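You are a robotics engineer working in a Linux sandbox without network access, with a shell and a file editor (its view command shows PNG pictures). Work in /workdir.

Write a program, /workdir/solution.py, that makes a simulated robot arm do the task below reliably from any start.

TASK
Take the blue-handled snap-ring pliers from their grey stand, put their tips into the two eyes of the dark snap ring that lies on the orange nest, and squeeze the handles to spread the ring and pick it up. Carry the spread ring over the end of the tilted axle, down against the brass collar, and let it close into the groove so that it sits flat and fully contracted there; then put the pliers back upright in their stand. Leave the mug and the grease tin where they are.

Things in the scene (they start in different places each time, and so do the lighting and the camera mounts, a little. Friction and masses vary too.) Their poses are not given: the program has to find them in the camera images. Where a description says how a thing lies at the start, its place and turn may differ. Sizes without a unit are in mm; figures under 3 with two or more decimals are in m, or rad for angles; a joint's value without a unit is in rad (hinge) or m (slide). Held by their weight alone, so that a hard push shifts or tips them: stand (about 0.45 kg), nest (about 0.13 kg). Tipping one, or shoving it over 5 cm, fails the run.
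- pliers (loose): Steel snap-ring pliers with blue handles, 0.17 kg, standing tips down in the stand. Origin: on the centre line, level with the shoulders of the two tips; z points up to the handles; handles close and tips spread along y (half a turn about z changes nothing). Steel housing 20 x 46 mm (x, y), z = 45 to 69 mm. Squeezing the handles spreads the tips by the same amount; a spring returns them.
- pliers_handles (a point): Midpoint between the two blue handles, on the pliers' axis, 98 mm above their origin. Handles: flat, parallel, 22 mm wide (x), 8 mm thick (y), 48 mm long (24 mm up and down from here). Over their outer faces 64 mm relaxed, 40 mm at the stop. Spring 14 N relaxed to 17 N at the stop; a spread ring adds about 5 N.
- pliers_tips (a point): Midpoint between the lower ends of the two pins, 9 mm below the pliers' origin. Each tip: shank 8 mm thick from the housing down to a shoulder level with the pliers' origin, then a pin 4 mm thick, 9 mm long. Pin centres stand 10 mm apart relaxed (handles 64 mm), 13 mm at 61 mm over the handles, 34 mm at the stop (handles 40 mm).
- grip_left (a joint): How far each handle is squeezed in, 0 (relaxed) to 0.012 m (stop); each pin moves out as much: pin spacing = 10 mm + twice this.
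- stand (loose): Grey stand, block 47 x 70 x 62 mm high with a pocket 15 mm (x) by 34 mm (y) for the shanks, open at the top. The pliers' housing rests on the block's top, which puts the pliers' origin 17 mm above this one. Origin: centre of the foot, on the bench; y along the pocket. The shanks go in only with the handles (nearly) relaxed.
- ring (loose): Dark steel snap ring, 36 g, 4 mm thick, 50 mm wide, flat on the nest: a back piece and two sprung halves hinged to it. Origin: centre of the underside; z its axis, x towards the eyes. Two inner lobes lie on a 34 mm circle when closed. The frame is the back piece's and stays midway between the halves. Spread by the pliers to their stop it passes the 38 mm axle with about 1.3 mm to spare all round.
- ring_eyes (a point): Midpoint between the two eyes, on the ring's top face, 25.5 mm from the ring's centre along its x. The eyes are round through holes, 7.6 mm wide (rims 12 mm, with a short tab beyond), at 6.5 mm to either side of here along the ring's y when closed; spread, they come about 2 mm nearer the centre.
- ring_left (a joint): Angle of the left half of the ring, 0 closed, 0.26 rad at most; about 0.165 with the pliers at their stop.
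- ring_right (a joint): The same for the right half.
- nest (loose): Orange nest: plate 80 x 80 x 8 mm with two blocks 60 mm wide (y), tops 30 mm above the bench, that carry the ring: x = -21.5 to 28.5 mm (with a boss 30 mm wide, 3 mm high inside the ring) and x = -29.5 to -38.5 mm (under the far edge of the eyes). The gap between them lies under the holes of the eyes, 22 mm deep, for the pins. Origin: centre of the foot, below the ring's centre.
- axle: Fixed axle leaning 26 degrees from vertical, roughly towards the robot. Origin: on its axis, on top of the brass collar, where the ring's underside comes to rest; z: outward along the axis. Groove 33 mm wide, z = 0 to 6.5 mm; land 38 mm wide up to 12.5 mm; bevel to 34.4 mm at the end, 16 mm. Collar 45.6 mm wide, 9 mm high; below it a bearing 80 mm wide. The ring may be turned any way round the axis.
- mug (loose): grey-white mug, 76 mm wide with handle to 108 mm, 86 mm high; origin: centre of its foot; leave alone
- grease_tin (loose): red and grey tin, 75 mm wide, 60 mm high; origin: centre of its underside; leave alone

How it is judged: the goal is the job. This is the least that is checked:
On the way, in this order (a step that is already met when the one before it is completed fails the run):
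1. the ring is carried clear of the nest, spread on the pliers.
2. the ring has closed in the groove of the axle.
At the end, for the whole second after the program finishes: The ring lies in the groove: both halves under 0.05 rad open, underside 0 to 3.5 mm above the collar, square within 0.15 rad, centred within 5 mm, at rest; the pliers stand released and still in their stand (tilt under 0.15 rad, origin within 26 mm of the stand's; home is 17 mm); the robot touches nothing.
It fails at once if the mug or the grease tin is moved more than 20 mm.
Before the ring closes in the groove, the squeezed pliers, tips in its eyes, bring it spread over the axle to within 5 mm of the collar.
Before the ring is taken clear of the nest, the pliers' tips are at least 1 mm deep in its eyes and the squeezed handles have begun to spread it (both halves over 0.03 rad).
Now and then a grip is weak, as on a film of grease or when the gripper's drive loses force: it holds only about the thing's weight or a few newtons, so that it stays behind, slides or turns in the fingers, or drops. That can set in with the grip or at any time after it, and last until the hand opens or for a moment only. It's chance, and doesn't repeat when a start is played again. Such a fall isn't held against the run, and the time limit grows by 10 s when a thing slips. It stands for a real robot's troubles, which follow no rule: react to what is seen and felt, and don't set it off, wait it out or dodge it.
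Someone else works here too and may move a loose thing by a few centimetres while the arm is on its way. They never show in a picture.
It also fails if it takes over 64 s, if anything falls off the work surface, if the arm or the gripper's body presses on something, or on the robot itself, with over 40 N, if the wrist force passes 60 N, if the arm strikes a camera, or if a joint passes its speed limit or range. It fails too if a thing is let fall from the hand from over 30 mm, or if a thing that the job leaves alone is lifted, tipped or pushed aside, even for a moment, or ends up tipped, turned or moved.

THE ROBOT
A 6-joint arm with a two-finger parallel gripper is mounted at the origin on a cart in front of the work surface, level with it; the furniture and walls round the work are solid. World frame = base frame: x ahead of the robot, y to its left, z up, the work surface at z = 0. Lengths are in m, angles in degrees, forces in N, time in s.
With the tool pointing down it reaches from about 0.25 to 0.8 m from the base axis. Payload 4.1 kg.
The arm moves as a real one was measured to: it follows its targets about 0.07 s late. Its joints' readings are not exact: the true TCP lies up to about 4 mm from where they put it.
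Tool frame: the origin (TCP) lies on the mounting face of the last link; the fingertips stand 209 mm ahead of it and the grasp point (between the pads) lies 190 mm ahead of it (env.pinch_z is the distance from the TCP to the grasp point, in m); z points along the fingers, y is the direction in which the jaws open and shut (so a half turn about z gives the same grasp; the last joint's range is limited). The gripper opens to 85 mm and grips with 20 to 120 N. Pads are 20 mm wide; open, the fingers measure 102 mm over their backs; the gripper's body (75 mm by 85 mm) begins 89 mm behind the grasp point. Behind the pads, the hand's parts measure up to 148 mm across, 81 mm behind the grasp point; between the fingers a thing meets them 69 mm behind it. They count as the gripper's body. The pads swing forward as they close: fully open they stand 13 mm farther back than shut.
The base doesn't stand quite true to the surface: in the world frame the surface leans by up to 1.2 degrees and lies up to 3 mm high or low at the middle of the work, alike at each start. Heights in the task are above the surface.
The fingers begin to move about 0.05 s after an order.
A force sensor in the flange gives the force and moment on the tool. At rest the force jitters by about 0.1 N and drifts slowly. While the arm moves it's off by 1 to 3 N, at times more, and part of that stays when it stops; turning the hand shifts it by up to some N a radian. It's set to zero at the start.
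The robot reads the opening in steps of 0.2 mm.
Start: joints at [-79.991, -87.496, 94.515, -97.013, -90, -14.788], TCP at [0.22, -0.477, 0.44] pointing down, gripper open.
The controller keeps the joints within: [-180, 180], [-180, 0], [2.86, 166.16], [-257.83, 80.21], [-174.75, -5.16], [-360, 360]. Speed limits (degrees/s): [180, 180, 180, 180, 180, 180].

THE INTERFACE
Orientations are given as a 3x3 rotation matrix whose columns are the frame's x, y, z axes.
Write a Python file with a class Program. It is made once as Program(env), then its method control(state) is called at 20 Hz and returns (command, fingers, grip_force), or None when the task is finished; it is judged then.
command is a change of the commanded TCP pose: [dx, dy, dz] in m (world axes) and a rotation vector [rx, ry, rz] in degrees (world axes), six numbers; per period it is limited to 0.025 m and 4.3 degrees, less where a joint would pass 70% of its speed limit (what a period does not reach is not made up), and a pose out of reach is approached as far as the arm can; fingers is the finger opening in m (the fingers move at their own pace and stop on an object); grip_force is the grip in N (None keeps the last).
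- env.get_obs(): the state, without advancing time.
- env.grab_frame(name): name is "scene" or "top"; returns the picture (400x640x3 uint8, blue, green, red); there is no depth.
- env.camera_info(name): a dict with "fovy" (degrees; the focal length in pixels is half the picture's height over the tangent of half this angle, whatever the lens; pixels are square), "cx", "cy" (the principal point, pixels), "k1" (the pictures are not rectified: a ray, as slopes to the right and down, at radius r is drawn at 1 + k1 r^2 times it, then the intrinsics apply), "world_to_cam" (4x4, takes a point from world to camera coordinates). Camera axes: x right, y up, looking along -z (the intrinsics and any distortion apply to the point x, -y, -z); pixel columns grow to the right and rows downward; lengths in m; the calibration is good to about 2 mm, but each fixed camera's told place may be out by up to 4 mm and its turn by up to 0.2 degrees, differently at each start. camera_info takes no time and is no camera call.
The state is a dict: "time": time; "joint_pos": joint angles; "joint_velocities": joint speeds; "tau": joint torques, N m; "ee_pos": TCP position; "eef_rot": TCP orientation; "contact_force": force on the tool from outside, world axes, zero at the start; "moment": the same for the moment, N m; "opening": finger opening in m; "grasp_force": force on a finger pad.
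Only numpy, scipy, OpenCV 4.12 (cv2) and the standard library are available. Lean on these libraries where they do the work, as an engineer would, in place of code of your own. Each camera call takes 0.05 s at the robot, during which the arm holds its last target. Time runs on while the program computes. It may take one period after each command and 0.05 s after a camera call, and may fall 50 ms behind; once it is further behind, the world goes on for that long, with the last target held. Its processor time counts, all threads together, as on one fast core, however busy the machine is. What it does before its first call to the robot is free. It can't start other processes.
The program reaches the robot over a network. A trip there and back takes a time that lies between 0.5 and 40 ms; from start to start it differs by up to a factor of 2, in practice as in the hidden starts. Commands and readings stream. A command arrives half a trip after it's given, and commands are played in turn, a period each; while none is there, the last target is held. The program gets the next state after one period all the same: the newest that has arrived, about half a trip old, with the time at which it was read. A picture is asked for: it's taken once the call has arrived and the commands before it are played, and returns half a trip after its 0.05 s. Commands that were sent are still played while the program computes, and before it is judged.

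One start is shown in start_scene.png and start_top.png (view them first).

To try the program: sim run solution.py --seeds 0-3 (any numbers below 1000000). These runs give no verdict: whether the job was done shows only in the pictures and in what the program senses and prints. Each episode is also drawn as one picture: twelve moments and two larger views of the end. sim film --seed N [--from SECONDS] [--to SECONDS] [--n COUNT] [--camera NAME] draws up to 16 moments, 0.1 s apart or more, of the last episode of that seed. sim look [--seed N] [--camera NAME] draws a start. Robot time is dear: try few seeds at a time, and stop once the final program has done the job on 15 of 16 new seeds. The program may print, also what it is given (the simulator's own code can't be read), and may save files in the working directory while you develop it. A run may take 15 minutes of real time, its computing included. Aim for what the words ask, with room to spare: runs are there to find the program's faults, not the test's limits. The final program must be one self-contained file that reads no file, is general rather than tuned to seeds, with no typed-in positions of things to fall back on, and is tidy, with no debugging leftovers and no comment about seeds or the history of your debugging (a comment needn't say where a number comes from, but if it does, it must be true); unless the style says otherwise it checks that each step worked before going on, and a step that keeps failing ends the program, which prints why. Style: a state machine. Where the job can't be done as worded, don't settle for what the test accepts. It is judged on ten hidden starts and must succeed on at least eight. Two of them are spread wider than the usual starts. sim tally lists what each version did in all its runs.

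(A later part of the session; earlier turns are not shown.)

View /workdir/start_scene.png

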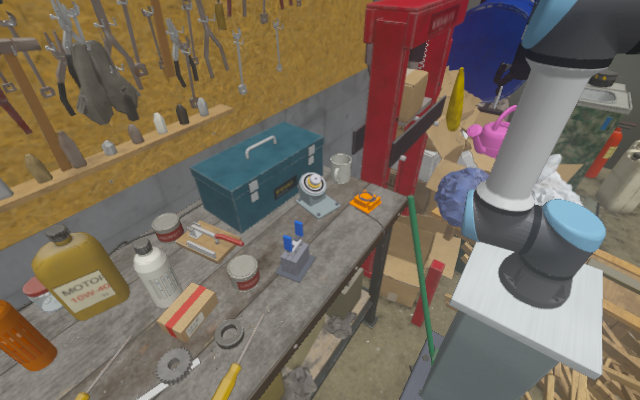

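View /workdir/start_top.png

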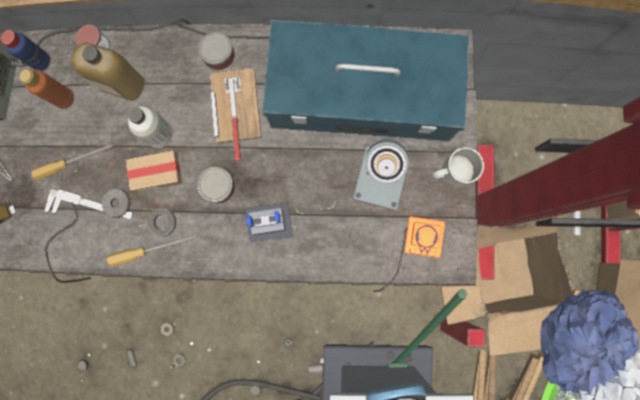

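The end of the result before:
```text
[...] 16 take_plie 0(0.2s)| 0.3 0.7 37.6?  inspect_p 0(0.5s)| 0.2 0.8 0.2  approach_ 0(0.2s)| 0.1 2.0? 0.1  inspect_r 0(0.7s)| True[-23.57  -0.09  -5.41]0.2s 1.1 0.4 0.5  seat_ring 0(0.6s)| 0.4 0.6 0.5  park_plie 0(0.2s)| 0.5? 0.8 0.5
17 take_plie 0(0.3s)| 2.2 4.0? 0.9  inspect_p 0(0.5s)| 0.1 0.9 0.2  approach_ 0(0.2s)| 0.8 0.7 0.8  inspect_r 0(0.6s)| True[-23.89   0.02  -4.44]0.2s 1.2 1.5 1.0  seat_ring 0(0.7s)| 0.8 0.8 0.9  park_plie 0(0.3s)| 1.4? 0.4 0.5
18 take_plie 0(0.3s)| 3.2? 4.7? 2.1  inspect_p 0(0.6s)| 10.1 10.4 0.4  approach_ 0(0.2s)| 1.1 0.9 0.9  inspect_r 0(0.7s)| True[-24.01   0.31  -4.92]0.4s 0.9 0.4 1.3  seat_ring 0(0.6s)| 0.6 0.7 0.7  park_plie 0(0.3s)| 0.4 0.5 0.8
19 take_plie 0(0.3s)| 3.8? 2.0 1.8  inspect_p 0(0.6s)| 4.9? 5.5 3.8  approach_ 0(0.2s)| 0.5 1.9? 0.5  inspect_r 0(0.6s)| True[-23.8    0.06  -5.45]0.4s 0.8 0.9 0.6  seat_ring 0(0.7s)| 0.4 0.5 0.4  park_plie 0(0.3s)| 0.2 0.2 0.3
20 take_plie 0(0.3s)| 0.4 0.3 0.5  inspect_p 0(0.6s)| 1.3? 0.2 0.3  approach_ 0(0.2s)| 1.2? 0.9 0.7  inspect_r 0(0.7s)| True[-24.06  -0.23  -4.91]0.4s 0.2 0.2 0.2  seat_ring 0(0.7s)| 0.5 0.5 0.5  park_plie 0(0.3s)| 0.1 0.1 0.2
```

```bash
cd /workdir; python3 - <<'E'
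from ed import *
edit("""    elif 0<=k<n:""","""        if n and s.slips==1 and 2 not in _T: _T[2]=1; b.nominal['grip']=shift(z=4)@turn(Y,8*DEG)@b.nominal['grip']
    elif 0<=k<n:""",f='x_fault.py')
E
python3 mk.py "{7:('grip','inspect_ring',15,1,14),8:('ringdrop','inspect_ring',22,12,59.9),13:('ringdrop','inspect_ring',1,12,59.9),12:('slip','take_pliers',36,1,65.5)}"; python3 go.py 7,8,12,13 x_f.py; for i in 7 8 12 13; do python3 show.py $i b|head -1; done; sed -n '/^class World/,$p' solution.py
```

```text
seed 7: stopped at 64.00 s: out of time (64.0 s, 7.7 s of it while the program computed)
  peaks (forces smoothed over 0.04 s; joint_speed as a share of its limit): {'wrist_N': 13.56, 'joint_speed': 0.53}
seed 8: stopped at 64.00 s: out of time (64.0 s, 6.26 s of it while the program computed)
  peaks (forces smoothed over 0.04 s; joint_speed as a share of its limit): {'wrist_N': 20.69, 'joint_speed': 0.55}
seed 12: ran (40.24 s, 3.31 s of it while the program computed)
  peaks (forces smoothed over 0.04 s; joint_speed as a share of its limit): {'wrist_N': 8.71, 'joint_speed': 0.52}
    Done: the ring is in the groove and the pliers are back in their stand
seed 13: stopped at 64.00 s: out of time (64.0 s, 5.12 s of it while the program computed)
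  peaks (forces smoothed over 0.04 s; joint_speed as a share of its limit): {'wrist_N': 7.14, 'joint_speed': 0.55}
seed 7 drawn, picture: /workdir/pics/film_54_7.png
seed 8 drawn, picture: /workdir/pics/film_54_8.png
seed 12 drawn, picture: /workdir/pics/film_54_12.png
seed 13 drawn, picture: /workdir/pics/film_54_13.png
4 run
7 : survey@0.0 approach_pliers@0.7 reach_for_pliers@3.9 take_pliers@5.0 inspect_pliers@7.0 approach_ring@9.0 enter_eyes@11.5 (T 26.3 0.07 3.49) spread_ring@14.3 inspect_ring@15.5 <<INJECT grip>> <<watch_pliers 37.67952433115919>> inspect_ring@17.2 GATEDfit#23 <<watch_pliers 21.52053501220214>> return_ring@19.3 (T -235.95 -286.54 33.44) leave_ring@25.4 search_bench@27.6 GATEDfit#30 <<follow 0.7326943313619199>> park_pliers@31.0 (T 0.08 0.03 16.66) let_go@36.8 reach_for_pliers@38.5 take_pliers@39.7 inspect_pliers@41.7 approach_ring@43.6 enter_eyes@46.0 (T 26.41 0.13 3.71) spread_ring@48.8 inspect_ring@50.0 seat_ring@53.8 (T 0.29 -0. -2.91) release_ring@57.5 park_pliers@60.4
8 : survey@0.0 approach_pliers@0.8 reach_for_pliers@4.1 take_pliers@5.3 inspect_pliers@7.2 approach_ring@8.9 enter_eyes@11.4 (T 26.32 0.02 3.39) spread_ring@14.1 inspect_ring@15.3 <<INJECT ringdrop>> <<watch_ring False>> search_bench@17.1 park_pliers@20.6 (T 0.08 0.08 17.01) let_go@27.3 reach_for_pliers@29.1 take_pliers@30.4 inspect_pliers@32.3 approach_ring@33.9 enter_eyes@36.4 (T 26.37 0. 13.62) (T 28.39 -0.04 13.1) (T 24.51 -0.32 13.09) (T 27.39 1.69 13.1) approach_ring@41.6 enter_eyes@42.2 (T 25.38 -1.71 13.18) (T 25.43 1.69 13.16) (T 27.38 -1.74 13.14) (T 30.39 -0.03 12.74) approach_ring@47.6 enter_eyes@48.3 (T 22.32 2. 16.87) (T 28.52 -3.35 10.76) spread_ring@51.0 inspect_ring@52.2 GATEDfit#33 <<watch_pliers 10.594223360373556>> <<watch_ring False>> search_bench@53.3 GATEDfit#38 <<follow 0.45136159795747843>> park_pliers@57.1
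12 : survey@0.0 approach_pliers@0.8 reach_for_pliers@3.4 take_pliers@4.6 <<INJECT slip>> search_bench@6.5 approach_pliers@8.4 reach_for_pliers@10.4 take_pliers@11.5 inspect_pliers@13.4 approach_ring@15.1 enter_eyes@17.5 (T 26.34 0.02 3.51) spread_ring@20.3 inspect_ring@21.5 seat_ring@25.2 (T 0.31 0. -2.88) release_ring@29.0 park_pliers@31.8 (T 0.03 0.06 16.72) let_go@37.0 
13 : survey@0.0 approach_pliers@0.8 reach_for_pliers@3.7 take_pliers@4.9 inspect_pliers@6.8 approach_ring@8.5 enter_eyes@10.9 (T 26.41 0.07 4.11) spread_ring@13.6 inspect_ring@14.8 <<INJECT ringdrop>> <<watch_ring False>> search_bench@16.4 GATEDfit#21 <<follow 0.5152695092177456>> park_pliers@20.2 (T 0.05 0.04 17.22) let_go@26.3 reach_for_pliers@28.0 take_pliers@29.2 inspect_pliers@31.2 approach_ring@32.9 enter_eyes@35.3 (T 26.32 0.04 8.93) (T 28.33 0.02 12.76) (T 24.34 0.01 12.82) (T 27.34 1.75 12.76) approach_ring@41.5 enter_eyes@42.2 (T 25.29 -1.72 12.48) (T 25.51 1.65 8.88) (T 27.31 -1.68 8.92) (T 30.33 0.02 12.9) approach_ring@49.0 enter_eyes@49.6 (T 22.84 2.02 12.85) (T 28.32 -3.43 12.83) (T 26.34 4.01 12.85) (T 24.33 -3.44 12.76) approach_ring@55.4 enter_eyes@56.0 (T 29.77 2.02 12.87) (T 22.34 0.02 12.87) (T 29.82 -1.95 12.86) (T 24.34 3.47 12.85) approach_ring@61.9 enter_eyes@62.5
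class World:
    """What the program knows of the bench, and the looks that keep it up to date."""
    HANG_DOUBT = doubt((0.6, 0.4, 0.8), (0.5, 2, 0.5))

    def __init__(self, env, arm):
        self.env, self.arm = env, arm
        self.cameras = {"top": Camera(env.camera_info("top"), blur=0.8),
                        "scene": Camera(env.camera_info("scene"), blur=0.55)}
        self.pictures, self.first_pictures = {}, {}
        self.first_pliers = self.first_stand = None
        self.ring_on_nest = True
        self.belief = belief = Belief()
        for name, camera in self.cameras.items():
            belief.reset(name, camera.told_pose, doubt([2.6] * 3, [0.12] * 3))
        belief.reset("joints", SAME, [0.1 * DEG] * 6)
        belief.reset("tool", shift(z=-1.8), doubt((0.6, 0.6, 1)))
        belief.reset("bench", BENCH, doubt((0, 0, 1.5), (0.25, 0.25, 0)))

    def stand(self):
        return self.belief["bench"] @ self.belief["stand"]

    def parked_pliers(self):
        return self.stand() @ self.belief["parked"]

    def nest(self):
        return self.belief["bench"] @ self.belief["nest"]

    def lying_ring(self):
        return (self.nest() if self.ring_on_nest else self.belief["bench"]) @ self.belief["ring"]

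    def fallen_pliers(self):
        return self.belief["bench"] @ self.belief["fallen"] @ LYING_FLAT

    def mount(self):
        return self.belief["bench"] @ self.belief["mount"]

    def axle(self):
        return self.mount() @ AXLE_ON_MOUNT

    def arm_error(self):
        """Takes the TCP pose that the robot reports to the true one, near the present joint angles."""
        joints = self.arm.state["joint_pos"] * DEG
        return flange_pose(joints + self.belief.x[self.belief.slots["joints"]]) @ inv(flange_pose(joints))

    def pads(self):
        return self.arm_error() @ self.arm.tcp @ self.belief["tool"] @ self.arm.pads_on_tcp(self.arm.opening)

    def held_pliers(self):
        return self.pads() @ self.belief["grip"]

    def held_ring(self):
        return self.held_pliers() @ self.belief["hang"] @ shift(-EYES_SPREAD)

    def tcp_for_pads(self, pads, opening):
        return inv(self.arm_error()) @ pads @ inv(self.belief["tool"] @ self.arm.pads_on_tcp(opening))

    def tcp_for_pliers(self, pliers):
        return self.tcp_for_pads(pliers @ inv(self.belief["grip"]), self.arm.opening)

    def photograph(self, *views):
        for view in views:
            self.pictures[view] = self.env.grab_frame(view).astype(np.float32)
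            self.first_pictures.setdefault(view, self.pictures[view])

    def backdrop(self, view):
        """The picture without the arm, at the present exposure."""
        first, now = self.first_pictures[view], self.pictures[view]
        return first * np.median((now[::8, ::8] + 1) / (first[::8, ::8] + 1), axis=(0, 1))

    def sample(self, view, image, points):
        """The image's values where a 2-D array of world points is seen."""
        pixels = self.cameras[view].project(apply(inv(self.belief[view]), points))
        return cv2.remap(image, pixels.astype(np.float32), None, cv2.INTER_LINEAR)

    def search(self, score, points, around, reach, step, yaws):
        """The pose on the bench, from a grid round `around`, at which the points score best."""
        xs, ys = (np.arange(-r, r + 1, step) * MM for r in reach)
        grid = np.stack(np.meshgrid(xs, ys, [0]), -1).reshape(-1, 1, 3)
        bench, results = self.belief["bench"], []
        for yaw in yaws:
            turned = around @ turn(Z, yaw * DEG)
            scores = score(apply(bench @ turned, points) + grid @ bench[:3, :3].T)
            results.append((scores.max(), pose(grid[scores.argmax(), 0]) @ turned))
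        return max(results, key=lambda result: result[0])

    def find(self, name, views, feature, spots, least, around, reach, yaws, twist=45, step=6):
        """Rough pose on the bench of a thing that shows the feature at the weighted spots."""
        maps = {view: blurred(feature(self.pictures[view]), 0.8) for view in views}

        def score(points):
            return sum(self.sample(view, maps[view], points) @ spots[:, 3] for view in views) / len(views)
        _, found = self.search(score, spots[:, :3], around, reach, step, yaws)
        best, found = self.search(score, spots[:, :3], found, (12, 12), 2, range(-twist, twist + 1, 3))
        if best < least:
            raise Failure(f"cannot see the {name}")
        return found

    def sight(self, view, bodies, hidden=(), on_backdrop=False, blurs=(1.2, 0.4)):
        """Fit the bodies to the latest picture, leaving out what the hidden shapes cover."""
        camera, to_camera = self.cameras[view], inv(self.belief[view])
        starts = [to_camera @ body.where() @ shift(z=body.height) for body in bodies]
        scales = [np.array([-0.5 * T[2, 3] / camera.focal] * 2 + [1.5 * DEG] * len(body.axes))
                  for body, T in zip(bodies, starts)]
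        cuts = np.cumsum([len(scale) for scale in scales])

        def pivots(x):
            moves = [part * scale for part, scale in zip(np.split(x, cuts), scales)]
            return [pose((*move[:2], 0)) @ T @ pose(rotvec=move[2:] @ np.reshape(body.axes, (-1, 3)))
                    for body, T, move in zip(bodies, starts, moves)]

        def layout_at(x):
            return [(body.shape, T @ shift(z=-body.height)) for body, T in zip(bodies, pivots(x))]

        def residual(found):
            parts = []
            for body, seen, scale in zip(bodies, found, scales):
                believed = inv(self.belief[view]) @ body.where() @ shift(z=body.height)
                across = believed[:2, 3] * seen[2, 3] / believed[2, 3] - seen[:2, 3]
                twist = np.reshape(body.axes, (-1, 3)) @ rotvec_of(inv(seen) @ believed)
                parts.append(np.r_[across, twist] / scale)
            return np.concatenate(parts)

        window = Window(camera, self.pictures[view], self.backdrop(view) if on_backdrop else None,
                        layout_at(np.zeros(cuts[-1])), moved(to_camera, hidden))
        fitted, covariance, misfit = window.fit(layout_at, self.belief.spread(partial(residual, starts)), blurs)
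        return Sighting(partial(residual, pivots(fitted)), covariance + 0.2 ** 2 * np.eye(cuts[-1]), misfit)

    def learn(self, sighting, gate=np.inf):
        return self.belief.update(sighting.residual, sighting.noise, gate)

    def feel_height(self, thing, frame, height):
        """Learn from a touch that thing() lies `height` mm up the z axis of frame()."""
        self.belief.update(lambda: offset(frame(), thing())[2:] - height, np.array([[0.3 ** 2]]))

    def stand_bodies(self, with_pliers):
        pliers = Body(pliers_shape(RELAXED, False), self.parked_pliers, 90, [Z])
        return [Body(STAND, self.stand, 45, [Z])] + [pliers] * with_pliers

    def nest_bodies(self):
        return [Body(NEST, self.nest, 15, [Z]), Body(ring_shape(0), self.lying_ring, 2, [Z])]

    def gap(self):
        """The width between the pads, to half a millimetre."""
        return max(round(2 * (self.arm.opening + PAD_YIELD * self.arm.grips())) / 2, STOP)

    def hand_layout(self, with_pliers):
        layout = [(hand_shape(self.gap()), self.pads()), (fingers_shape(self.gap()), self.pads())]
        if with_pliers:
            layout.append((pliers_shape(self.gap()), self.held_pliers()))
        return layout

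    def place_stand(self, found):
        if found[0, 0] > 0:
            found = found @ turn(Z, np.pi)
        self.belief.reset("stand", found, doubt((10, 10, 0.1), (0, 0, 10)))
        self.place_pliers()

    def place_pliers(self):
        self.belief.reset("parked", shift(z=PARKED_HEIGHT), doubt((2, 3, 0.1), (0, 0, 4)))

    def place_nest(self, found):
        self.belief.reset("nest", found, doubt((10, 10, 0.1), (0, 0, 10)))
        if self.ring_on_nest:
            self.place_ring(play=0.7)

    def place_ring(self, play):
        self.ring_on_nest = True
        self.belief.reset("ring", shift(z=NEST_HEIGHT), doubt((play, play, 0), (0, 0, 3 * play)))

    def survey(self):
        """Find stand, nest and axle in both cameras while the arm is out of the way."""
        self.photograph(*VIEWS)
        stand = self.find("pliers", VIEWS, blue, PLIERS_PROBES, 30, *WHOLE_BENCH, range(-80, 81, 20))
        nest = self.find("nest", VIEWS, orange, NEST_PROBES, 40, *WHOLE_BENCH, (-30, 0, 30))
        mount = self.find("axle", ["top"], grey, MOUNT_PROBES, 60, *WHOLE_BENCH, (-25, 0, 25))
        self.place_stand(stand)
        self.belief.reset("mount", mount, doubt((10, 10, 1), (0, 0, 10)))

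        def misfit(candidate):
            self.place_nest(candidate)
            return self.sight("top", [Body(NEST_WITH_RING, self.nest, 20, [Z])], blurs=(1.0,)).misfit
        self.place_nest(min((nest @ turn(Z, i * np.pi / 2) for i in range(4)), key=misfit))

        groups = [self.nest_bodies(), self.stand_bodies(True), [Body(MOUNT, self.mount, 75, [Z])]]
        for view in VIEWS:
            groups.sort(key=lambda group: norm(offset(self.belief[view], group[0].where())))
            nearer = []
            for group in groups:
                self.learn(self.sight(view, group, nearer))
                nearer += [(body.shape, body.where()) for body in group]
        self.first_pliers = (pliers_shape(RELAXED, False), self.parked_pliers())
        self.first_stand = self.stand()

    def follow(self, name, found, place, bodies, hidden):
        """Check a loose thing against its rough new pose; returns how far it has moved, in mm."""
        before = self.belief[name]
        if norm(offset(before, found)) < 10:
            self.belief.loosen(name, doubt((0.2, 0.2, 0), (0, 0, 0.2)))
            if self.learn(self.sight("scene", bodies, hidden), gate=5):
                return 0
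        place(found)
        self.learn(self.sight("scene", bodies, hidden, blurs=(2, 1.2, 0.7, 0.4)))
        return separation(before, self.belief[name])

    def follow_parked_pliers(self):
        found = self.find("pliers", ["scene"], blue, PLIERS_PROBES, 30, self.belief["stand"], (72, 72), [0], 15)
        return self.follow("stand", found, self.place_stand, self.stand_bodies(True), self.hand_layout(False))

    def follow_nest(self):
        found = self.find("nest", ["scene"], orange, NEST_PROBES, 40, self.belief["nest"], (72, 72), [0], 30)
        return self.follow("nest", found, self.place_nest, self.nest_bodies(), self.hand_layout(True))

    def follow_empty_nest(self):
        found = self.find("nest", ["scene"], orange, NEST_PROBES, 30, self.belief["nest"], (72, 72), [0], 30)
        hidden = self.hand_layout(True) + [(ring_shape(SPREAD_ANGLE), self.held_ring())]
        return self.follow("nest", found, self.place_nest, self.nest_bodies()[:1], hidden)

    def follow_empty_stand(self):
        """The stand has no colour of its own, so it is known by how it looked in the first picture."""
        colours = self.sample("scene", self.backdrop("scene"), apply(self.first_stand, STAND_POINTS)[None])

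        def score(points):
            return -np.abs(self.sample("scene", self.pictures["scene"], points) - colours).sum(-1).clip(0, 60).mean(-1)
< truncated lines 242-457 >
... yield from self.wait()
                return True
            side = np.cross(moment, direction) / 0.38
            side *= max(0, 1 - 0.15 / (norm(side) + 1e-9))
            step = direction * distance / steps * (i < steps) + np.clip(give * side, -6, 6) * PERIOD
            self.target = pose(step * MM) @ self.target
            yield
        return False


# ---------------------------------------------------------------- the job

class Dropped(Exception):
    """The pliers have left the fingers."""


class Program:
    """State machine: each state is a generator that yields once a period and returns the next state."""
    MAX_VISITS = 8
    OUT_OF_SIGHT = pose((0.3, -0.17, 0.47), X * np.pi)  # a TCP pose that leaves both views of the bench free
    MOVED = 3.0     # mm: a loose thing that has moved this far is approached anew
    SLIPPED = 4.0   # mm: pliers that have slipped this far are not held well enough
    # Where to try the pins, in mm from the eyes as seen; by touch they lie a little farther out.
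    TRIES = (0.8, 0) + np.r_[[(0, 0)], circle(2, 6)[[0, 3, 1, 4, 2, 5]], circle(4, 12)[np.arange(12) * 5 % 12]]

    def __init__(self, env):
        self.arm = Arm(env)
        self.world = World(env, self.arm)
        self.machine = self.run()
        self.holding = self.ring_fitted = False
        self.tries = self.slips = 0

    def control(self, state):
        self.arm.read(state)
        try:
            if self.holding and state["grasp_force"] < 0.5:
                self.holding = False
                self.machine.throw(Dropped)
            else:
                next(self.machine)
        except StopIteration:
            return None
        return self.arm.command()

    def run(self):
        state, visits = self.survey, Counter()
        while state:
            visits[state] += 1
            try:
                if visits[state] > self.MAX_VISITS:
                    raise Failure("the step keeps failing")
                state = yield from state()
            except Dropped:
                state = self.search_bench
            except Failure as failure:
                print(f"Stopped in {state.__name__}: {failure}")
                return
        print("Done: the ring is in the groove and the pliers are back in their stand")

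    # Poses and motions that the states share.

    def carry(self, *goals, **pace):
        """Take the held pliers through these poses."""
        yield from self.arm.move(*map(self.world.tcp_for_pliers, goals), **pace)

    def travel(self, goal):
        """Carry the pliers to a pose by a way that clears everything on the bench."""
        way = [self.world.held_pliers()]
        if norm((goal - way[0])[:2, 3]) > 40 * MM:
            for T in (way[0], goal):
                rise = TRAVEL_HEIGHT - offset(self.world.belief["bench"], T)[2]
                way += [shift(z=rise) @ T] * bool(rise > 5)
        yield from self.carry(*way[1:], goal)

    def viewpoint(self):
        """In front of the axle and leaning like it, the held ring shows in both cameras."""
        return self.world.axle() @ shift(62, 0, 80)

    def around_handles(self, above):
        return self.world.tcp_for_pads(self.world.parked_pliers() @ shift(z=GRIP_HEIGHT + above), OPEN)

    def over_eyes(self, clearance):
        return self.world.lying_ring() @ shift(EYES_CLOSED, 0, RING_THICKNESS + PIN_LENGTH + clearance)

    def bare_pin(self):
        """How much of a fully entered pin stays above the lying ring."""
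        return 0 if self.world.ring_on_nest else PIN_LENGTH - RING_THICKNESS

    def over_pocket(self, clearance):
        return self.world.stand() @ shift(z=STAND_HEIGHT + PIN_LENGTH + clearance)

    def ring_over(self, frame, height):
        """The pose of the pliers that puts the held ring on the frame's axis."""
        return frame @ shift(z=height) @ inv(self.world.held_ring()) @ self.world.held_pliers()

    def pliers_slipped(self, *views):
        """Takes new pictures."""
        self.world.photograph(*views)
        return self.world.watch_pliers(views, with_ring=self.arm.fingers == CLAMP) > self.SLIPPED

    def after_slip_with_ring(self):
        """One small slip is allowed for; a large or a second one calls for a new grip."""
        self.slips += 1
        small = separation(shift(z=-GRIP_HEIGHT), self.world.belief["grip"]) < 25
        return self.inspect_ring if small and self.slips == 1 else self.return_ring

    @staticmethod
    def ring_resists(record, low, high):
        """Whether the pads felt more than the pliers' own spring between two openings."""
        opening, force = record[(record[:, 0] > low) & (record[:, 0] < high)].T
        spring = np.interp(opening + PAD_YIELD, (STOP, RELAXED), (17, 14))
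        return len(force) > 0 and np.median(force - spring) > 0.8

    # The states.

    def survey(self):
        self.world.survey()
        yield
        return self.approach_pliers

    def approach_pliers(self):
        goal = self.around_handles(above=80)
        inward = 0.36 / norm(goal[:2, 3]) - 1  # swing round close to the base, clear of the furniture
        yield from self.arm.move(pose((*goal[:2, 3] * inward, 0.03)) @ goal, goal, speed=0.45)
        return self.reach_for_pliers

    def reach_for_pliers(self):
        world = self.world
        world.photograph("scene")
        if world.follow_parked_pliers() > self.MOVED:
            yield from self.arm.move(self.around_handles(above=80))
            return self.reach_for_pliers
        world.watch_fingers()
        yield from self.arm.move(self.around_handles(above=60), self.around_handles(above=0))
        return self.take_pliers

    def take_pliers(self):
        world, arm = self.world, self.arm
        yield from arm.squeeze(HOLD, rate=35)
        if not arm.grips() or arm.opening > RELAXED:
            return self.let_go
        world.note_grasp()
        self.holding = True
        yield from self.carry(world.held_pliers() @ shift(z=TRAVEL_HEIGHT - PARKED_HEIGHT))
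        return self.park_pliers if self.pliers_slipped("scene") else self.inspect_pliers

    def inspect_pliers(self):
        """Above the middle of the work and leaning far over, the pliers show well from the top."""
        yield from self.carry(BENCH @ shift(z=TRAVEL_HEIGHT + 10) @ FACING_ROBOT @ turn(Y, 45 * DEG))
        return self.park_pliers if self.pliers_slipped(*VIEWS) else self.approach_ring

    def approach_ring(self):
        yield from self.travel(self.over_eyes(25))
        if self.pliers_slipped("scene"):
            return self.park_pliers
        if self.world.ring_on_nest and self.world.follow_nest() > self.MOVED:
            self.tries = 0
            return self.approach_ring
        return self.enter_eyes

    def enter_eyes(self):
        """Lower the pins as far as they go into the eyes; a stop any higher is a miss."""
        world, arm = self.world, self.arm
        way_up = []
        for _ in range(4):
            if self.tries == len(self.TRIES):
                raise Failure("the pins do not find the eyes")
            yield from self.carry(*way_up, self.over_eyes(2.5) @ shift(*self.TRIES[self.tries]))
            self.tries += 1
            touched = yield from arm.advance(15, -8 * world.lying_ring()[:3, 2], limit=2.5, give=2)
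            shoulders = offset(world.lying_ring(), world.held_pliers())[2] - RING_THICKNESS
            if touched and shoulders < self.bare_pin() + 2:
                world.feel_height(world.held_pliers, world.lying_ring, RING_THICKNESS + self.bare_pin())
                return self.spread_ring
            if touched and self.tries == 1 and abs(shoulders - PIN_LENGTH) < 2:
                world.feel_height(world.held_pliers, world.lying_ring, RING_THICKNESS + PIN_LENGTH - 0.2)
            way_up = [world.held_pliers() @ shift(z=PIN_LENGTH + 2.5 - shoulders)]
            if not touched:
                break
        yield from self.carry(*way_up)
        world.belief.loosen("ring", doubt((0.5, 0.5, 0), (0, 0, 1)))
        return self.approach_ring

    def spread_ring(self):
        world, arm = self.world, self.arm
        arm.target = shift(z=0.2) @ arm.target
        record = yield from arm.squeeze(CLAMP, rate=25)
        if not self.ring_resists(record, 42, 50):
            return self.leave_ring
        self.tries = self.slips = 0
        world.note_pickup(RING_THICKNESS + self.bare_pin() + 0.2)
        return self.inspect_ring

    def inspect_ring(self):
        world = self.world
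        yield from self.travel(self.viewpoint())
        slipped = self.pliers_slipped(*VIEWS)
        if not world.watch_ring():
            return self.search_bench
        if slipped:
            return self.after_slip_with_ring()
        yield from self.carry(self.ring_over(world.axle(), 45), self.ring_over(world.axle(), AXLE_LENGTH + 8))
        return self.seat_ring

    def seat_ring(self):
        world, arm = self.world, self.arm
        if self.pliers_slipped(*VIEWS):
            yield from self.carry(world.held_pliers() @ shift(z=30))
            return self.after_slip_with_ring()
        yield from self.carry(self.ring_over(world.axle(), AXLE_LENGTH + 2))
        touched = yield from arm.advance(AXLE_LENGTH + 12, -9 * world.axle()[:3, 2], limit=4, give=2)
        height = offset(world.axle(), world.held_ring())[2]
        if touched and height < 1.5:
            return self.release_ring
        yield from self.carry(world.held_pliers() @ shift(z=AXLE_LENGTH + 8 - height), speed=0.03)
        world.belief.loosen("hang", world.HANG_DOUBT)
        return self.inspect_ring

    def release_ring(self):
        """A ring caught on the land stops following the pins early; in the groove it closes fully."""
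        world, arm = self.world, self.arm
        arm.target = arm.target @ shift(z=-0.6)  # unload the ring, so that it closes freely
        record = yield from arm.squeeze(HOLD, rate=25)
        if not self.ring_resists(record, 49, 52.5):
            yield from arm.squeeze(CLAMP, rate=25)
            yield from arm.advance(5, -6 * world.axle()[:3, 2], limit=6, give=2)
            return self.release_ring
        yield from self.carry(world.held_pliers() @ shift(z=PIN_LENGTH + 5), speed=0.04)
        yield from self.carry(world.held_pliers() @ shift(15, 0, 55))
        world.photograph("top")
        if not world.ring_is_on_axle():
            raise Failure("the ring has not stayed in the groove")
        self.ring_fitted = True
        return self.park_pliers

    def park_pliers(self):
        world, arm = self.world, self.arm
        yield from self.travel(self.over_pocket(60))
        slipped = self.pliers_slipped("scene")
        if world.follow_empty_stand() > self.MOVED or slipped:
            return self.park_pliers
        yield from self.carry(self.over_pocket(5))
        for distance, speed, limit in ((12, 15, 4), (43, 45, 6), (12, 9, 2.5)):
            if (yield from arm.advance(distance, -speed * world.stand()[:3, 2], limit, give=2)):
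                break
        if offset(world.stand(), world.held_pliers())[2] > PARKED_HEIGHT + 12:
            yield from arm.move(shift(z=55) @ arm.target)
            return self.park_pliers
        return self.let_go

    def let_go(self):
        world, arm = self.world, self.arm
        self.holding = False
        yield from arm.squeeze(OPEN, rate=50)
        world.place_pliers()
        yield from arm.move(arm.target @ shift(z=-70), self.around_handles(above=80))
        world.photograph("scene")
        if not world.pliers_are_parked():
            return self.search_bench
        return None if self.ring_fitted else self.reach_for_pliers

    # Recoveries. A weak grip is renewed in the stand, so a held ring goes back on the nest first.

    def return_ring(self):
        world = self.world
        yield from self.travel(self.ring_over(world.nest(), NEST_HEIGHT + 70))
        slipped = self.pliers_slipped("scene")
        if world.follow_empty_nest() > self.MOVED or slipped:
            return self.return_ring
        yield from self.carry(self.ring_over(world.nest(), NEST_HEIGHT + 25))
        yield from self.arm.advance(40, -18 * world.nest()[:3, 2], limit=4, give=2)
        return self.leave_ring

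    def leave_ring(self):
        yield from self.arm.squeeze(HOLD, rate=25)
        yield from self.arm.move(shift(z=15) @ self.arm.target, speed=0.03)
        return self.search_bench

    def search_bench(self):
        """Something is out of place: stand back and see where ring and pliers are."""
        world, arm = self.world, self.arm
        arm.fingers = HOLD if self.holding else OPEN
        yield from arm.wait()
        yield from arm.move(shift(z=60) @ arm.target, self.OUT_OF_SIGHT)
        world.photograph(*VIEWS)
        if not self.ring_fitted:
            world.locate_ring()
            self.tries = 0
        if self.holding:
            return self.park_pliers
        world.follow_empty_stand()
        if not world.pliers_are_parked():
            return self.pick_up_pliers
        world.place_pliers()
        return None if self.ring_fitted else self.approach_pliers

    def pick_up_pliers(self):
        """Take the fallen pliers with the hand at 45 degrees, so that it can also hold them upright."""
        world, arm = self.world, self.arm
        world.locate_fallen_pliers()
        # At the stand the hand will lean towards the robot, or away from it if there is no room.
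        side = SAME if norm(world.stand()[:2, 3]) > 0.56 else turn(Z, np.pi)
        pads = world.fallen_pliers() @ shift(12.5, 0, 103) @ turn(Y, 45 * DEG) @ side
        hand = apply(pads, np.r_[hand_shape(OPEN).points, fingers_shape(OPEN).points])
        for shape, T in ((STAND, world.stand()), (NEST, world.nest()), (MOUNT, world.mount())):
            if shape.meets(apply(inv(T), hand)):
                raise Failure("there is no room for the hand round the fallen pliers")
        if not 0.25 < norm((pads @ shift(z=290))[:2, 3]) < 0.8:
            raise Failure("the fallen pliers lie out of reach")

        def upright_above(T):
            y = T[:3, 1]
            return world.tcp_for_pads(pose((*T[:2, 3], 0.26), Z * np.arctan2(-y[0], y[1])), OPEN)
        yield from arm.move(upright_above(pads), *(world.tcp_for_pads(shift(z=z) @ pads, OPEN) for z in (130, 30)))
        if (yield from arm.advance(30, -30 * Z, limit=6)):
            raise Failure("something is in the way of the fingers")
        yield from arm.squeeze(HOLD, rate=35)
        if not arm.grips() or arm.opening > RELAXED:
            return self.search_bench
        world.belief.reset("grip", inv(pads) @ world.fallen_pliers() @ side, doubt((2, 0.3, 2), (0.2, 2, 0.2)))
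        self.holding = True
        yield from arm.move(shift(z=120) @ arm.target, upright_above(pads),
                            upright_above(self.over_pocket(60) @ inv(world.belief["grip"])))
        return self.park_pliers
```

```bash
cd /workdir && wc solution.py && sed -n 1,480p solution.py
```

```bash
cd /workdir && sed -n '481,800p' solution.py
```

```bash
cd /workdir && sed -n '801,1300p' solution.py; cat devtail.py mk.py go.py
```

```text
 1277  6764 60425 solution.py
"""Fit a snap ring into the groove of a tilted axle with snap-ring pliers.

The cameras and the arm are each a few millimetres out, more than the job allows. So the
program fits drawn models of the things, and of its own fingers, to the pictures, and a
Kalman filter turns these sightings into poses and into corrections for cameras and joints.
The last millimetres are done by touch. `Program` is the state machine.

Shapes, finger openings and `shift` are in mm; poses are 4x4 matrices in m.
"""
from collections import Counter, deque, namedtuple
from copy import deepcopy
from functools import lru_cache, partial

import cv2
import numpy as np
from numpy.linalg import inv, norm
from scipy.optimize import minimize
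from scipy.spatial.transform import Rotation

cv2.setNumThreads(1)

MM = 1e-3
DEG = np.pi / 180
PERIOD = 0.05
X, Y, Z = np.eye(3)
SAME = np.eye(4)
VIEWS = ("top", "scene")
PICTURE_SIZE = np.array([640, 400])

RELAXED, STOP = 64.0, 40.0  # width over the handles
PAD_YIELD = 1.1         # the pads give this much under the handles' spring
OPEN = 85.0
HOLD = 61.0 - PAD_YIELD  # puts the pins as far apart as the closed ring's eyes
CLAMP = 36.0            # past the pliers' stop, for a firm grip
GRIP_FORCE = 60.0
GRIP_HEIGHT = 95.0      # pads' centre above the pliers' origin
PARKED_HEIGHT = 17.0    # pliers' origin above the stand's
STAND_HEIGHT = 62.0
NEST_HEIGHT = 30.0
PIN_LENGTH = 9.0
RING_THICKNESS = 4.0
EYES_CLOSED, EYES_SPREAD = 25.5, 23.2  # from the ring's centre to the pins
SPREAD_ANGLE = 0.165
AXLE_LENGTH = 16.0
TRAVEL_HEIGHT = 135.0   # pliers' origin above the bench, clear of axle, mug and stand


# ---------------------------------------------------------------- geometry

def pose(position=(0, 0, 0), rotvec=(0, 0, 0)):
    T = np.eye(4)
    T[:3, :3] = cv2.Rodrigues(np.array(rotvec, float))[0]
    T[:3, 3] = position
    return T


def shift(x=0, y=0, z=0):
    return pose(np.array([x, y, z]) * MM)


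def turn(axis, angle):
    return pose(rotvec=axis * angle)


def apply(T, points):
    return points @ T[:3, :3].T + T[:3, 3]


def rotvec_of(T):
    return Rotation.from_matrix(T[:3, :3]).as_rotvec()


def offset(frame, T):
    """Where the origin of T lies in the frame, in mm."""
    return (inv(frame) @ T)[:3, 3] / MM


def separation(a, b):
    """How far two poses differ, in mm; a turn counts by what it does 50 mm out."""
    return norm(offset(a, b)) + 50 * norm(rotvec_of(inv(a) @ b))


def difference(goal, start):
    """Translation and rotation vector from start to goal, in world axes."""
    return np.r_[goal[:3, 3] - start[:3, 3], rotvec_of(goal @ inv(start))]


def displaced(T, step):
    """The inverse of `difference`."""
    result = pose(rotvec=step[3:]) @ T
    result[:3, 3] = T[:3, 3] + step[:3]
    return result


def flange_pose(joints):
    """Forward kinematics of the arm, a UR5e."""
    links = [(0.1625, 0, 90), (0, -0.425, 0), (0, -0.3922, 0),
             (0.1333, 0, 90), (0.0997, 0, -90), (0.0996, 0, 0)]
    T = turn(Z, np.pi)
    for angle, (d, a, twist) in zip(joints, links):
        T = T @ turn(Z, angle) @ pose((a, 0, d), X * twist * DEG)
    return T


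def pad_setback(opening):
    """How far the pads stand behind their shut position; they swing on 57.5 mm links."""
    return 57.2 - np.sqrt(57.5 ** 2 - (opening / 2 - 5.7) ** 2)


# ---------------------------------------------------------------- shapes

class Prism:
    """A convex part; like-named faces share a colour.

    Higher layers are drawn over lower ones and, within a layer, nearer parts over farther ones."""

    def __init__(self, paint, layer, outline, heights, frame=SAME, taper=1.0):
        outline, n = np.array(outline, float), len(outline)
        corners = np.r_[np.c_[outline, [heights[0]] * n], np.c_[outline * taper, [heights[1]] * n]]
        self.layer = layer
        self.points = apply(frame, corners * MM)
        self.faces = [np.arange(n)[::-1], np.arange(n, 2 * n)]
        self.faces += [np.array([i, (i + 1) % n, (i + 1) % n + n, i + n]) for i in range(n)]
        self.paints = [(paint, side) for side in ["bottom", "top", *(np.arange(n) * 8 // n)]]


class Shape:
    """Prisms gathered for drawing."""
    UNSHADED = ("steel", "hand", "pin", "shank", "rivet", "pad", "link")

    def __init__(self, parts):
        starts = np.cumsum([0] + [len(part.points) for part in parts])
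        self.points = np.vstack([part.points for part in parts])
        self.faces = [face + start for part, start in zip(parts, starts) for face in part.faces]
        a, b, c = self.points[np.array([face[:3] for face in self.faces]).T]
        self.anchors, self.normals = a, np.cross(b - a, c - b)
        counts = [len(part.faces) for part in parts]
        self.layers = np.repeat([part.layer for part in parts], counts)
        self.middles = np.repeat([part.points.mean(0) for part in parts], counts, axis=0)
        numbers = {}
        self.paints = [numbers.setdefault(key[0] if key[0] in self.UNSHADED else key, len(numbers))
                       for part in parts for key in part.paints]
        self.paint_count = len(numbers)
        self.bounds = [(part.points.min(0), part.points.max(0)) for part in parts]

    def meets(self, points, margin=3 * MM):
        """Whether any of the points lies in the box round one of the parts."""
        return any(((points > low - margin) & (points < high + margin)).all(1).any() for low, high in self.bounds)


def circle(radius, count):
    angles = np.arange(count) * 2 * np.pi / count
    return radius * np.c_[np.cos(angles), np.sin(angles)]


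def box(paint, layer, xs, ys, zs, frame=SAME):
    (x0, x1), (y0, y1) = xs, ys
    return Prism(paint, layer, [(x0, y0), (x1, y0), (x1, y1), (x0, y1)], zs, frame)


def disc(paint, layer, radius, zs, frame=SAME, sides=24, taper=1.0):
    return Prism(paint, layer, circle(radius, sides), zs, frame, taper)


def rounded_box(paint, layer, half_sizes, frame):
    (x, y, z), cut = half_sizes, 1.7
    half = np.array([(x, cut - z), (x, z - cut), (x - cut, z), (cut - x, z)])
    return Prism(paint, layer, np.r_[half, -half], (-y, y), frame @ turn(X, np.pi / 2))


def spot(paint, layer, radius, frame, sides=24):
    """A round mark that shows from one side only."""
    part = disc(paint, layer, radius, (0, 0), frame, sides)
    part.faces, part.paints = part.faces[1:2], part.paints[1:2]
    return part


def arc(paint, layer, radii, degrees, pieces, zs, frame):
    angles = np.linspace(*sorted(degrees), pieces + 1) * DEG
    rays, (inner, outer) = np.c_[np.cos(angles), np.sin(angles)], radii
    return [Prism(paint, layer, [inner * p, outer * p, outer * q, inner * q], zs, frame)
            for p, q in zip(rays, rays[1:])]


BOTH_SIDES = (SAME, turn(Z, np.pi))
JAW_LAYER = 15  # handles, pads and fingers: slabs stacked along y


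def ring_parts(angle, frame):
    centre_line = np.array([(21.2, 8.8), (17.8, 14.9), (12, 19.3), (2.8, 22.7),
                            (-7.1, 21.9), (-15.8, 16.9), (-21.4, 9.1), (-23.9, 0)])
    parts, zs = [], (0, RING_THICKNESS)
    for side in (-1, 1):
        half = frame @ shift(-25) @ turn(Z, side * angle) @ shift(25)
        eye = half @ shift(EYES_CLOSED, side * 6.5)
        line = (centre_line * (1, side))[::side]
        parts += [Prism("steel", 10, [0.95 * p, 1.05 * p, 1.05 * q, 0.95 * q], zs, half)
                  for p, q in zip(line, line[1:])]
        parts += arc("steel", 10, (18.3, 22.5), (side * 59, side * 106), 2, zs, half)
        parts += arc("steel", 10, (4.4, 5.5), (0, 360), 8, zs, eye)
        parts.append(box("steel", 10, (5, 8.5), (-2, 2), zs, eye))
    return parts


@lru_cache
def ring_shape(angle):
    return Shape(ring_parts(angle, SAME))


@lru_cache
def pliers_shape(opening, with_tips=True):
    squeeze = (RELAXED - opening) / 2
    parts = [rounded_box("housing", 13, (10, 22.1, 11.3), shift(z=57))]
    for side in (-1, 1):
        tip, lever, handle = (shift(y=side * y) for y in (5 + squeeze, 18.2 - squeeze, 28 - squeeze))
        parts += [box("lever", 14, (-5.8, 5.8), (-9.8, 9.8), (71, 75), lever),
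                  rounded_box("handle", JAW_LAYER, (10.3, 3.1, 23.2), handle @ shift(z=98))]
        parts += [spot("rivet", 13.5, 3, face @ shift(10.7, side * 12, 57) @ turn(Y, np.pi / 2), 8)
                  for face in BOTH_SIDES]
        if with_tips:
            parts += [disc("pin", 9, 1.6, (-7.5, 1), tip, 8), disc("shank", 12, 3.7, (1, 47), tip, 8)]
    return Shape(parts)


@lru_cache
def fingers_shape(opening):
    """Origin between the pads, z towards the wrist."""
    parts = []
    for name, side in zip(("left finger", "right finger"), BOTH_SIDES):
        face = side @ shift(y=opening / 2)
        parts += [box("pad", JAW_LAYER, (-9.5, 9.5), (0, 0.9), (-20, 39), face),
                  box(name, JAW_LAYER, (-9.7, 9.7), (0.9, 6.9), (-19, 46), face),
                  box("link", JAW_LAYER, (-6.6, 6.6), (6.9, 12.5), (22, 55), face)]
    return Shape(parts)


@lru_cache
def hand_shape(opening):
    """A rough hull of knuckles, body and wrist: all that is needed is what they hide."""
    half, on_edge = opening / 2, turn(Z, np.pi / 2) @ turn(X, np.pi / 2)
    outline = [(half + 2, 48), (half + 28, 48), (64, 100), (12, 100)]
    parts = [Prism("hand", 17, outline, (-13, 13), side @ on_edge) for side in BOTH_SIDES]
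    return Shape(parts + [box("hand", 17, (-20, 20), (-40, 40), (85, 120)),
                          disc("hand", 17, 39, (115, 220), sides=12),
                          disc("hand", 17, 48, (220, 350), sides=12)])


AXLE_ON_MOUNT = shift(z=88) @ turn(Y, 26 * DEG)
BEARING_FACE = AXLE_ON_MOUNT @ shift(z=-8.7)


def axle_end(frame):
    return [disc("land", 11, 19, (6.5, 12.5), frame),
            disc("bevel", 11.1, 19, (12.5, AXLE_LENGTH), frame, taper=17.2 / 19),
            spot("centre hole", 11.2, 3.5, frame @ shift(z=AXLE_LENGTH), 8)]


MOUNT = Shape([box("plate", 0, (-41, 75), (-49.3, 49.3), (5, 10)),
               *(disc("bolt", 1, 5.9, (10, 13.6), shift(x, y), 8) for x in (-33, 67) for y in (-40, 40)),
               box("post", 2, (-40.5, 17.5), (-33.5, 33.5), (10, 57)),
               disc("housing", 3, 46.2, (-19, -15.6), AXLE_ON_MOUNT),
               spot("race", 4, 40.6, BEARING_FACE),
               spot("seal", 5, 33.8, BEARING_FACE),
               spot("race", 6, 27.9, BEARING_FACE),
               disc("collar", 7, 22.8, (-9, 0), AXLE_ON_MOUNT),
               disc("groove", 8, 16.5, (0, 6.5), AXLE_ON_MOUNT),
               *axle_end(AXLE_ON_MOUNT)])
AXLE_END = Shape(axle_end(SAME))
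STAND = Shape([box("foot", 0, (-37.5, 37.5), (-47.3, 47.3), (4, 7.7)),
               box("block", 1, (-23.5, 23.5), (-35, 35), (7.7, 62)),
               box("pocket", 2, (-7.5, 7.5), (-17, 17), (61.9, 62))])
# The nest's frame is turned so that x points to the ring's eyes, like the ring's own.
NEST_PARTS = [box("plate", 0, (-40, 40), (-40, 40), (4, 7)),
              box("block", 1, (-27.6, 20.6), (-29, 29), (7, 28.8)),
              box("block", 1, (29.2, 37.9), (-29, 29), (7, 28.8)),
              disc("boss", 2, 15, (28.8, 32), sides=16)]
NEST = Shape(NEST_PARTS)
NEST_WITH_RING = Shape(NEST_PARTS + ring_parts(0, shift(z=NEST_HEIGHT)))


# ---------------------------------------------------------------- fitting shapes to pictures

class Camera:
    def __init__(self, info, blur):
        self.focal = PICTURE_SIZE[1] / 2 / np.tan(info["fovy"] * DEG / 2)
        self.centre = np.array([info["cx"], info["cy"]])
        self.k1 = info["k1"]
        self.told_pose = inv(info["world_to_cam"])
        self.blur = blur

    def project(self, points):
        """Pixels of points given in the camera's frame."""
        right, down = points[..., 0] / -points[..., 2], points[..., 1] / points[..., 2]
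        scale = self.focal * (1 + self.k1 * (right ** 2 + down ** 2))
        return self.centre + np.stack([right * scale, down * scale], -1)


def moved(T, layout):
    """A layout is a list of shapes with their poses."""
    return [(shape, T @ where) for shape, where in layout]


def blurred(image, sigma):
    return cv2.GaussianBlur(image, (0, 0), sigma).reshape(image.shape)


class Window:
    """A patch of a picture. Its layouts are given in the camera's frame."""
    MARGIN = 7

    def __init__(self, camera, picture, backdrop, layout, hidden, fine=5):
        self.camera = camera
        self.fine = fine  # samples along a pixel
        pixels = np.vstack([camera.project(apply(T, shape.points)) for shape, T in layout])
        self.corner = np.clip(pixels.min(0) - self.MARGIN, 0, PICTURE_SIZE - 10).astype(int)
        end = np.clip(pixels.max(0) + self.MARGIN, self.corner + 10, PICTURE_SIZE).astype(int)
        area = np.s_[self.corner[1]:end[1], self.corner[0]:end[0]]
        self.seen = picture[area]
        self.backdrop = 0 * self.seen if backdrop is None else backdrop[area]
        self.width, self.height = end - self.corner
        rows, columns = np.indices((self.height * self.fine, self.width * self.fine)) // self.fine
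        self.pixel_of_sample = rows * self.width + columns
        self.visible = cv2.erode(self.cover(hidden)[..., 0], None) > 0.9

    def cover(self, layout):
        """The share of each pixel that each paint covers; paint 0 is the background."""
        polygons, count = [], 1
        for shape, T in layout:
            eye = -T[:3, 3] @ T[:3, :3]
            pixels = self.camera.project(apply(T, shape.points)) - self.corner
            pixels = np.round(((pixels + 0.5) * self.fine - 0.5) * 16).astype(np.int32)
            sight = shape.middles - eye
            distance = np.where(shape.layers == JAW_LAYER, np.abs(sight[:, 1]), norm(sight, axis=1))
            facing = ((eye - shape.anchors) * shape.normals).sum(1) > 0
            polygons += [(shape.layers[i], -distance[i], count + shape.paints[i], pixels[shape.faces[i]])
                         for i in np.flatnonzero(facing)]
            count += shape.paint_count
        labels = np.zeros(self.pixel_of_sample.shape, np.uint8)
        for _, _, label, corners in sorted(polygons, key=lambda polygon: polygon[:2]):
            cv2.fillConvexPoly(labels, corners, label, shift=4)
        samples = np.bincount((self.pixel_of_sample * count + labels).ravel(),
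                              minlength=self.width * self.height * count)
        return samples.reshape(self.height, self.width, count).astype(np.float32) / self.fine ** 2

    def background(self, cover):
        """The backdrop, adjusted to what is seen round the shapes."""
        bare = (blurred(cover[..., 0], self.camera.blur) > 0.97) & self.visible
        bare = bare[..., None].astype(np.float32) + 1e-6
        return self.backdrop + blurred((self.seen - self.backdrop) * bare, 1.2) / blurred(bare, 1.2)

    def painter(self, cover, weight, background):
        """Solve for the colours that explain the patch best; returns a function that paints a cover."""
        soft = blurred(cover, self.camera.blur)
        shares = soft[..., 1:].reshape(self.width * self.height, -1)
        wanted = (self.seen - soft[..., :1] * background).reshape(-1, 3)
        weighted = shares.T * weight.ravel()
        rough = weighted @ self.seen.reshape(-1, 3) / (weighted.sum(1, keepdims=True) + 1e-3)
        colours = np.linalg.solve(weighted @ shares + 0.1 * np.eye(len(rough)), weighted @ wanted + 0.1 * rough)
        palette = np.block([[np.zeros(3), 1], [colours.clip(0, 300), np.zeros((len(colours), 1))]]).astype(np.float32)

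        def paint(other):
            layers = blurred(other @ palette, self.camera.blur)
            return layers[..., :3] + layers[..., 3:] * background
        return paint

    def unexplained(self, layout):
        """About how many pixels neither the layout nor the backdrop accounts for."""
        cover = self.cover(layout)
        cover = np.compress(cover.any((0, 1)), cover, axis=2)
        squares = ((self.seen - self.painter(cover, self.visible, self.backdrop)(cover)) ** 2).mean(-1)
        return (squares / (squares + 15 ** 2))[self.visible].sum()

    def fit(self, layout_at, prior, blurs):
        """Robust Gauss-Newton, coarse to fine, on parameters scaled to about half a pixel each.

        Their prior covariance steadies all stages but the last.
        Returns the parameters, their covariance and the misfit in grey levels."""
        count = len(prior)
        x, weight = np.zeros(count), self.visible.astype(np.float32)
        for sigma in blurs:
            pull = inv(prior + 0.01 * np.eye(count)) * (0 if sigma == blurs[-1] else 25 ** 2)
            jacobian = None
            for _ in range(6):
                cover = self.cover(layout_at(x))
                paint = self.painter(cover, weight, self.background(cover))
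                if jacobian is None:
                    changes = (self.cover(layout_at(x + e)) - self.cover(layout_at(x - e)) for e in np.eye(count))
                    jacobian = np.array([blurred(paint(change), sigma).ravel() / 2 for change in changes])
                error = blurred((self.seen - paint(cover)) * self.visible[..., None], sigma)
                squares = (error ** 2).mean(-1)
                weight = self.visible / (1 + squares / 18 ** 2)
                weighted = jacobian * np.repeat(weight.ravel(), 3)
                curvature = weighted @ jacobian.T + 100 * np.eye(count)
                step = np.linalg.solve(curvature + pull, weighted @ error.ravel() - pull @ x)
                x += step
                if np.abs(step).max() < 0.15 * sigma:
                    break
        inside = (1 - cover[..., 0]) * self.visible + 1e-6
        misfit = np.sqrt(np.average(squares, weights=inside))
        return x, inv(curvature) * (4 * max(misfit, 5)) ** 2, misfit


def orange(colour):
    blue, green, red = np.moveaxis(colour, -1, 0)
    return np.minimum(green - blue, red - green).clip(0, 70)


def blue(colour):
    return (colour[..., 0] - np.maximum(colour[..., 1], colour[..., 2]) - 15).clip(0, 50)


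def grey(colour):
    return colour.mean(-1)


def probes(*groups, frame=SAME):
    """Rows of x, y, z (m) and weight, from groups of (outline, height, total weight)."""
    rows = np.array([(x * MM, y * MM, z * MM, weight / len(outline))
                     for outline, z, weight in groups for x, y in outline])
    return np.c_[apply(frame, rows[:, :3]), rows[:, 3]]


HANDLE_SPOTS = [(x, y) for x in (-6, 6) for y in (-28, 28)]
PLIERS_PROBES = probes((HANDLE_SPOTS, 135, 1), (HANDLE_SPOTS, 100, 1))
SQUARE_SPOTS = np.array([(x, y) for a, b in ((1, 0.7), (0.7, 1)) for x in (-a, a) for y in (-b, b)])
NEST_PROBES = probes((37 * SQUARE_SPOTS, 8, 1.5), (circle(8, 4), 33, 0.5), (45 * SQUARE_SPOTS, 8, -1))
MOUNT_PROBES = np.r_[probes((circle(31, 12), 0, -2), (circle(38, 12), 0, 1), (circle(10, 4), 25, 1),
                            frame=BEARING_FACE),
                     probes(([(67, -40), (67, 40)], 13, -0.5),
                            ([(67, -28), (67, 28), (54, -42), (54, 42)], 10, 0.5))]
STAND_POINTS = MM * np.array(
    [(x, y, z) for x in np.linspace(-20, 20, 5) for y in np.linspace(-31, 31, 7) for z in (12, 32, 50, 62)
     if abs(x) > 15 or abs(y) > 25]
    + [(x, y, 8) for x in np.linspace(-32, 32, 5) for y in np.linspace(-42, 42, 7)
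       if abs(x) > 30 or abs(y) > 40])
HOUSING_POINTS = MM * np.array([(x, y, z) for x in (-6, 6) for y in (-18, 0, 18) for z in (50, 64)])
FALLEN_PLIERS_PROBES = probes(([(x, y) for x in (-18, -6, 6, 18) for y in (-28, 28)], 18, 1))
FALLEN_RING_PROBES = probes((circle(23, 16)[1:], 2, 1), ([(32, -6.5), (32, 6.5), (3, -20), (3, 20)], 2, 0.3),
                            (circle(12, 6), 2, -0.6), (circle(31, 8)[1:], 2, -0.7))
RING_BACK_POINTS = probes((circle(23.2, 24)[8:17], 3, 1))[:, :3]


# ---------------------------------------------------------------- estimation

class Belief:
    """Kalman filter over named poses, each a nominal pose with a small six-number correction."""

    def __init__(self):
        self.nominal, self.slots = {}, {}
        self.x, self.covariance = np.zeros(0), np.zeros((0, 0))

    def __getitem__(self, name):
        correction = self.x[self.slots[name]]
        return self.nominal[name] @ pose(correction[:3], correction[3:])

    def reset(self, name, nominal, sigmas):
        if name not in self.slots:
            self.slots[name] = slice(len(self.x), len(self.x) + 6)
            self.x, self.covariance = np.pad(self.x, (0, 6)), np.pad(self.covariance, (0, 6))
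        slot = self.slots[name]
        self.nominal[name] = nominal
        self.x[slot] = self.covariance[slot] = self.covariance[:, slot] = 0
        self.loosen(name, sigmas)

    def loosen(self, name, sigmas):
        slot = self.slots[name]
        self.covariance[slot, slot] += np.diag(np.square(sigmas))

    def linearise(self, residual):
        error = residual()
        jacobian = np.zeros((len(error), len(self.x)))
        for i in np.flatnonzero(np.diag(self.covariance)):
            self.x[i] += 1e-5
            jacobian[:, i] = (residual() - error) / 1e-5
            self.x[i] -= 1e-5
        return error, jacobian

    def spread(self, residual):
        """The covariance of residual()."""
        _, jacobian = self.linearise(residual)
```

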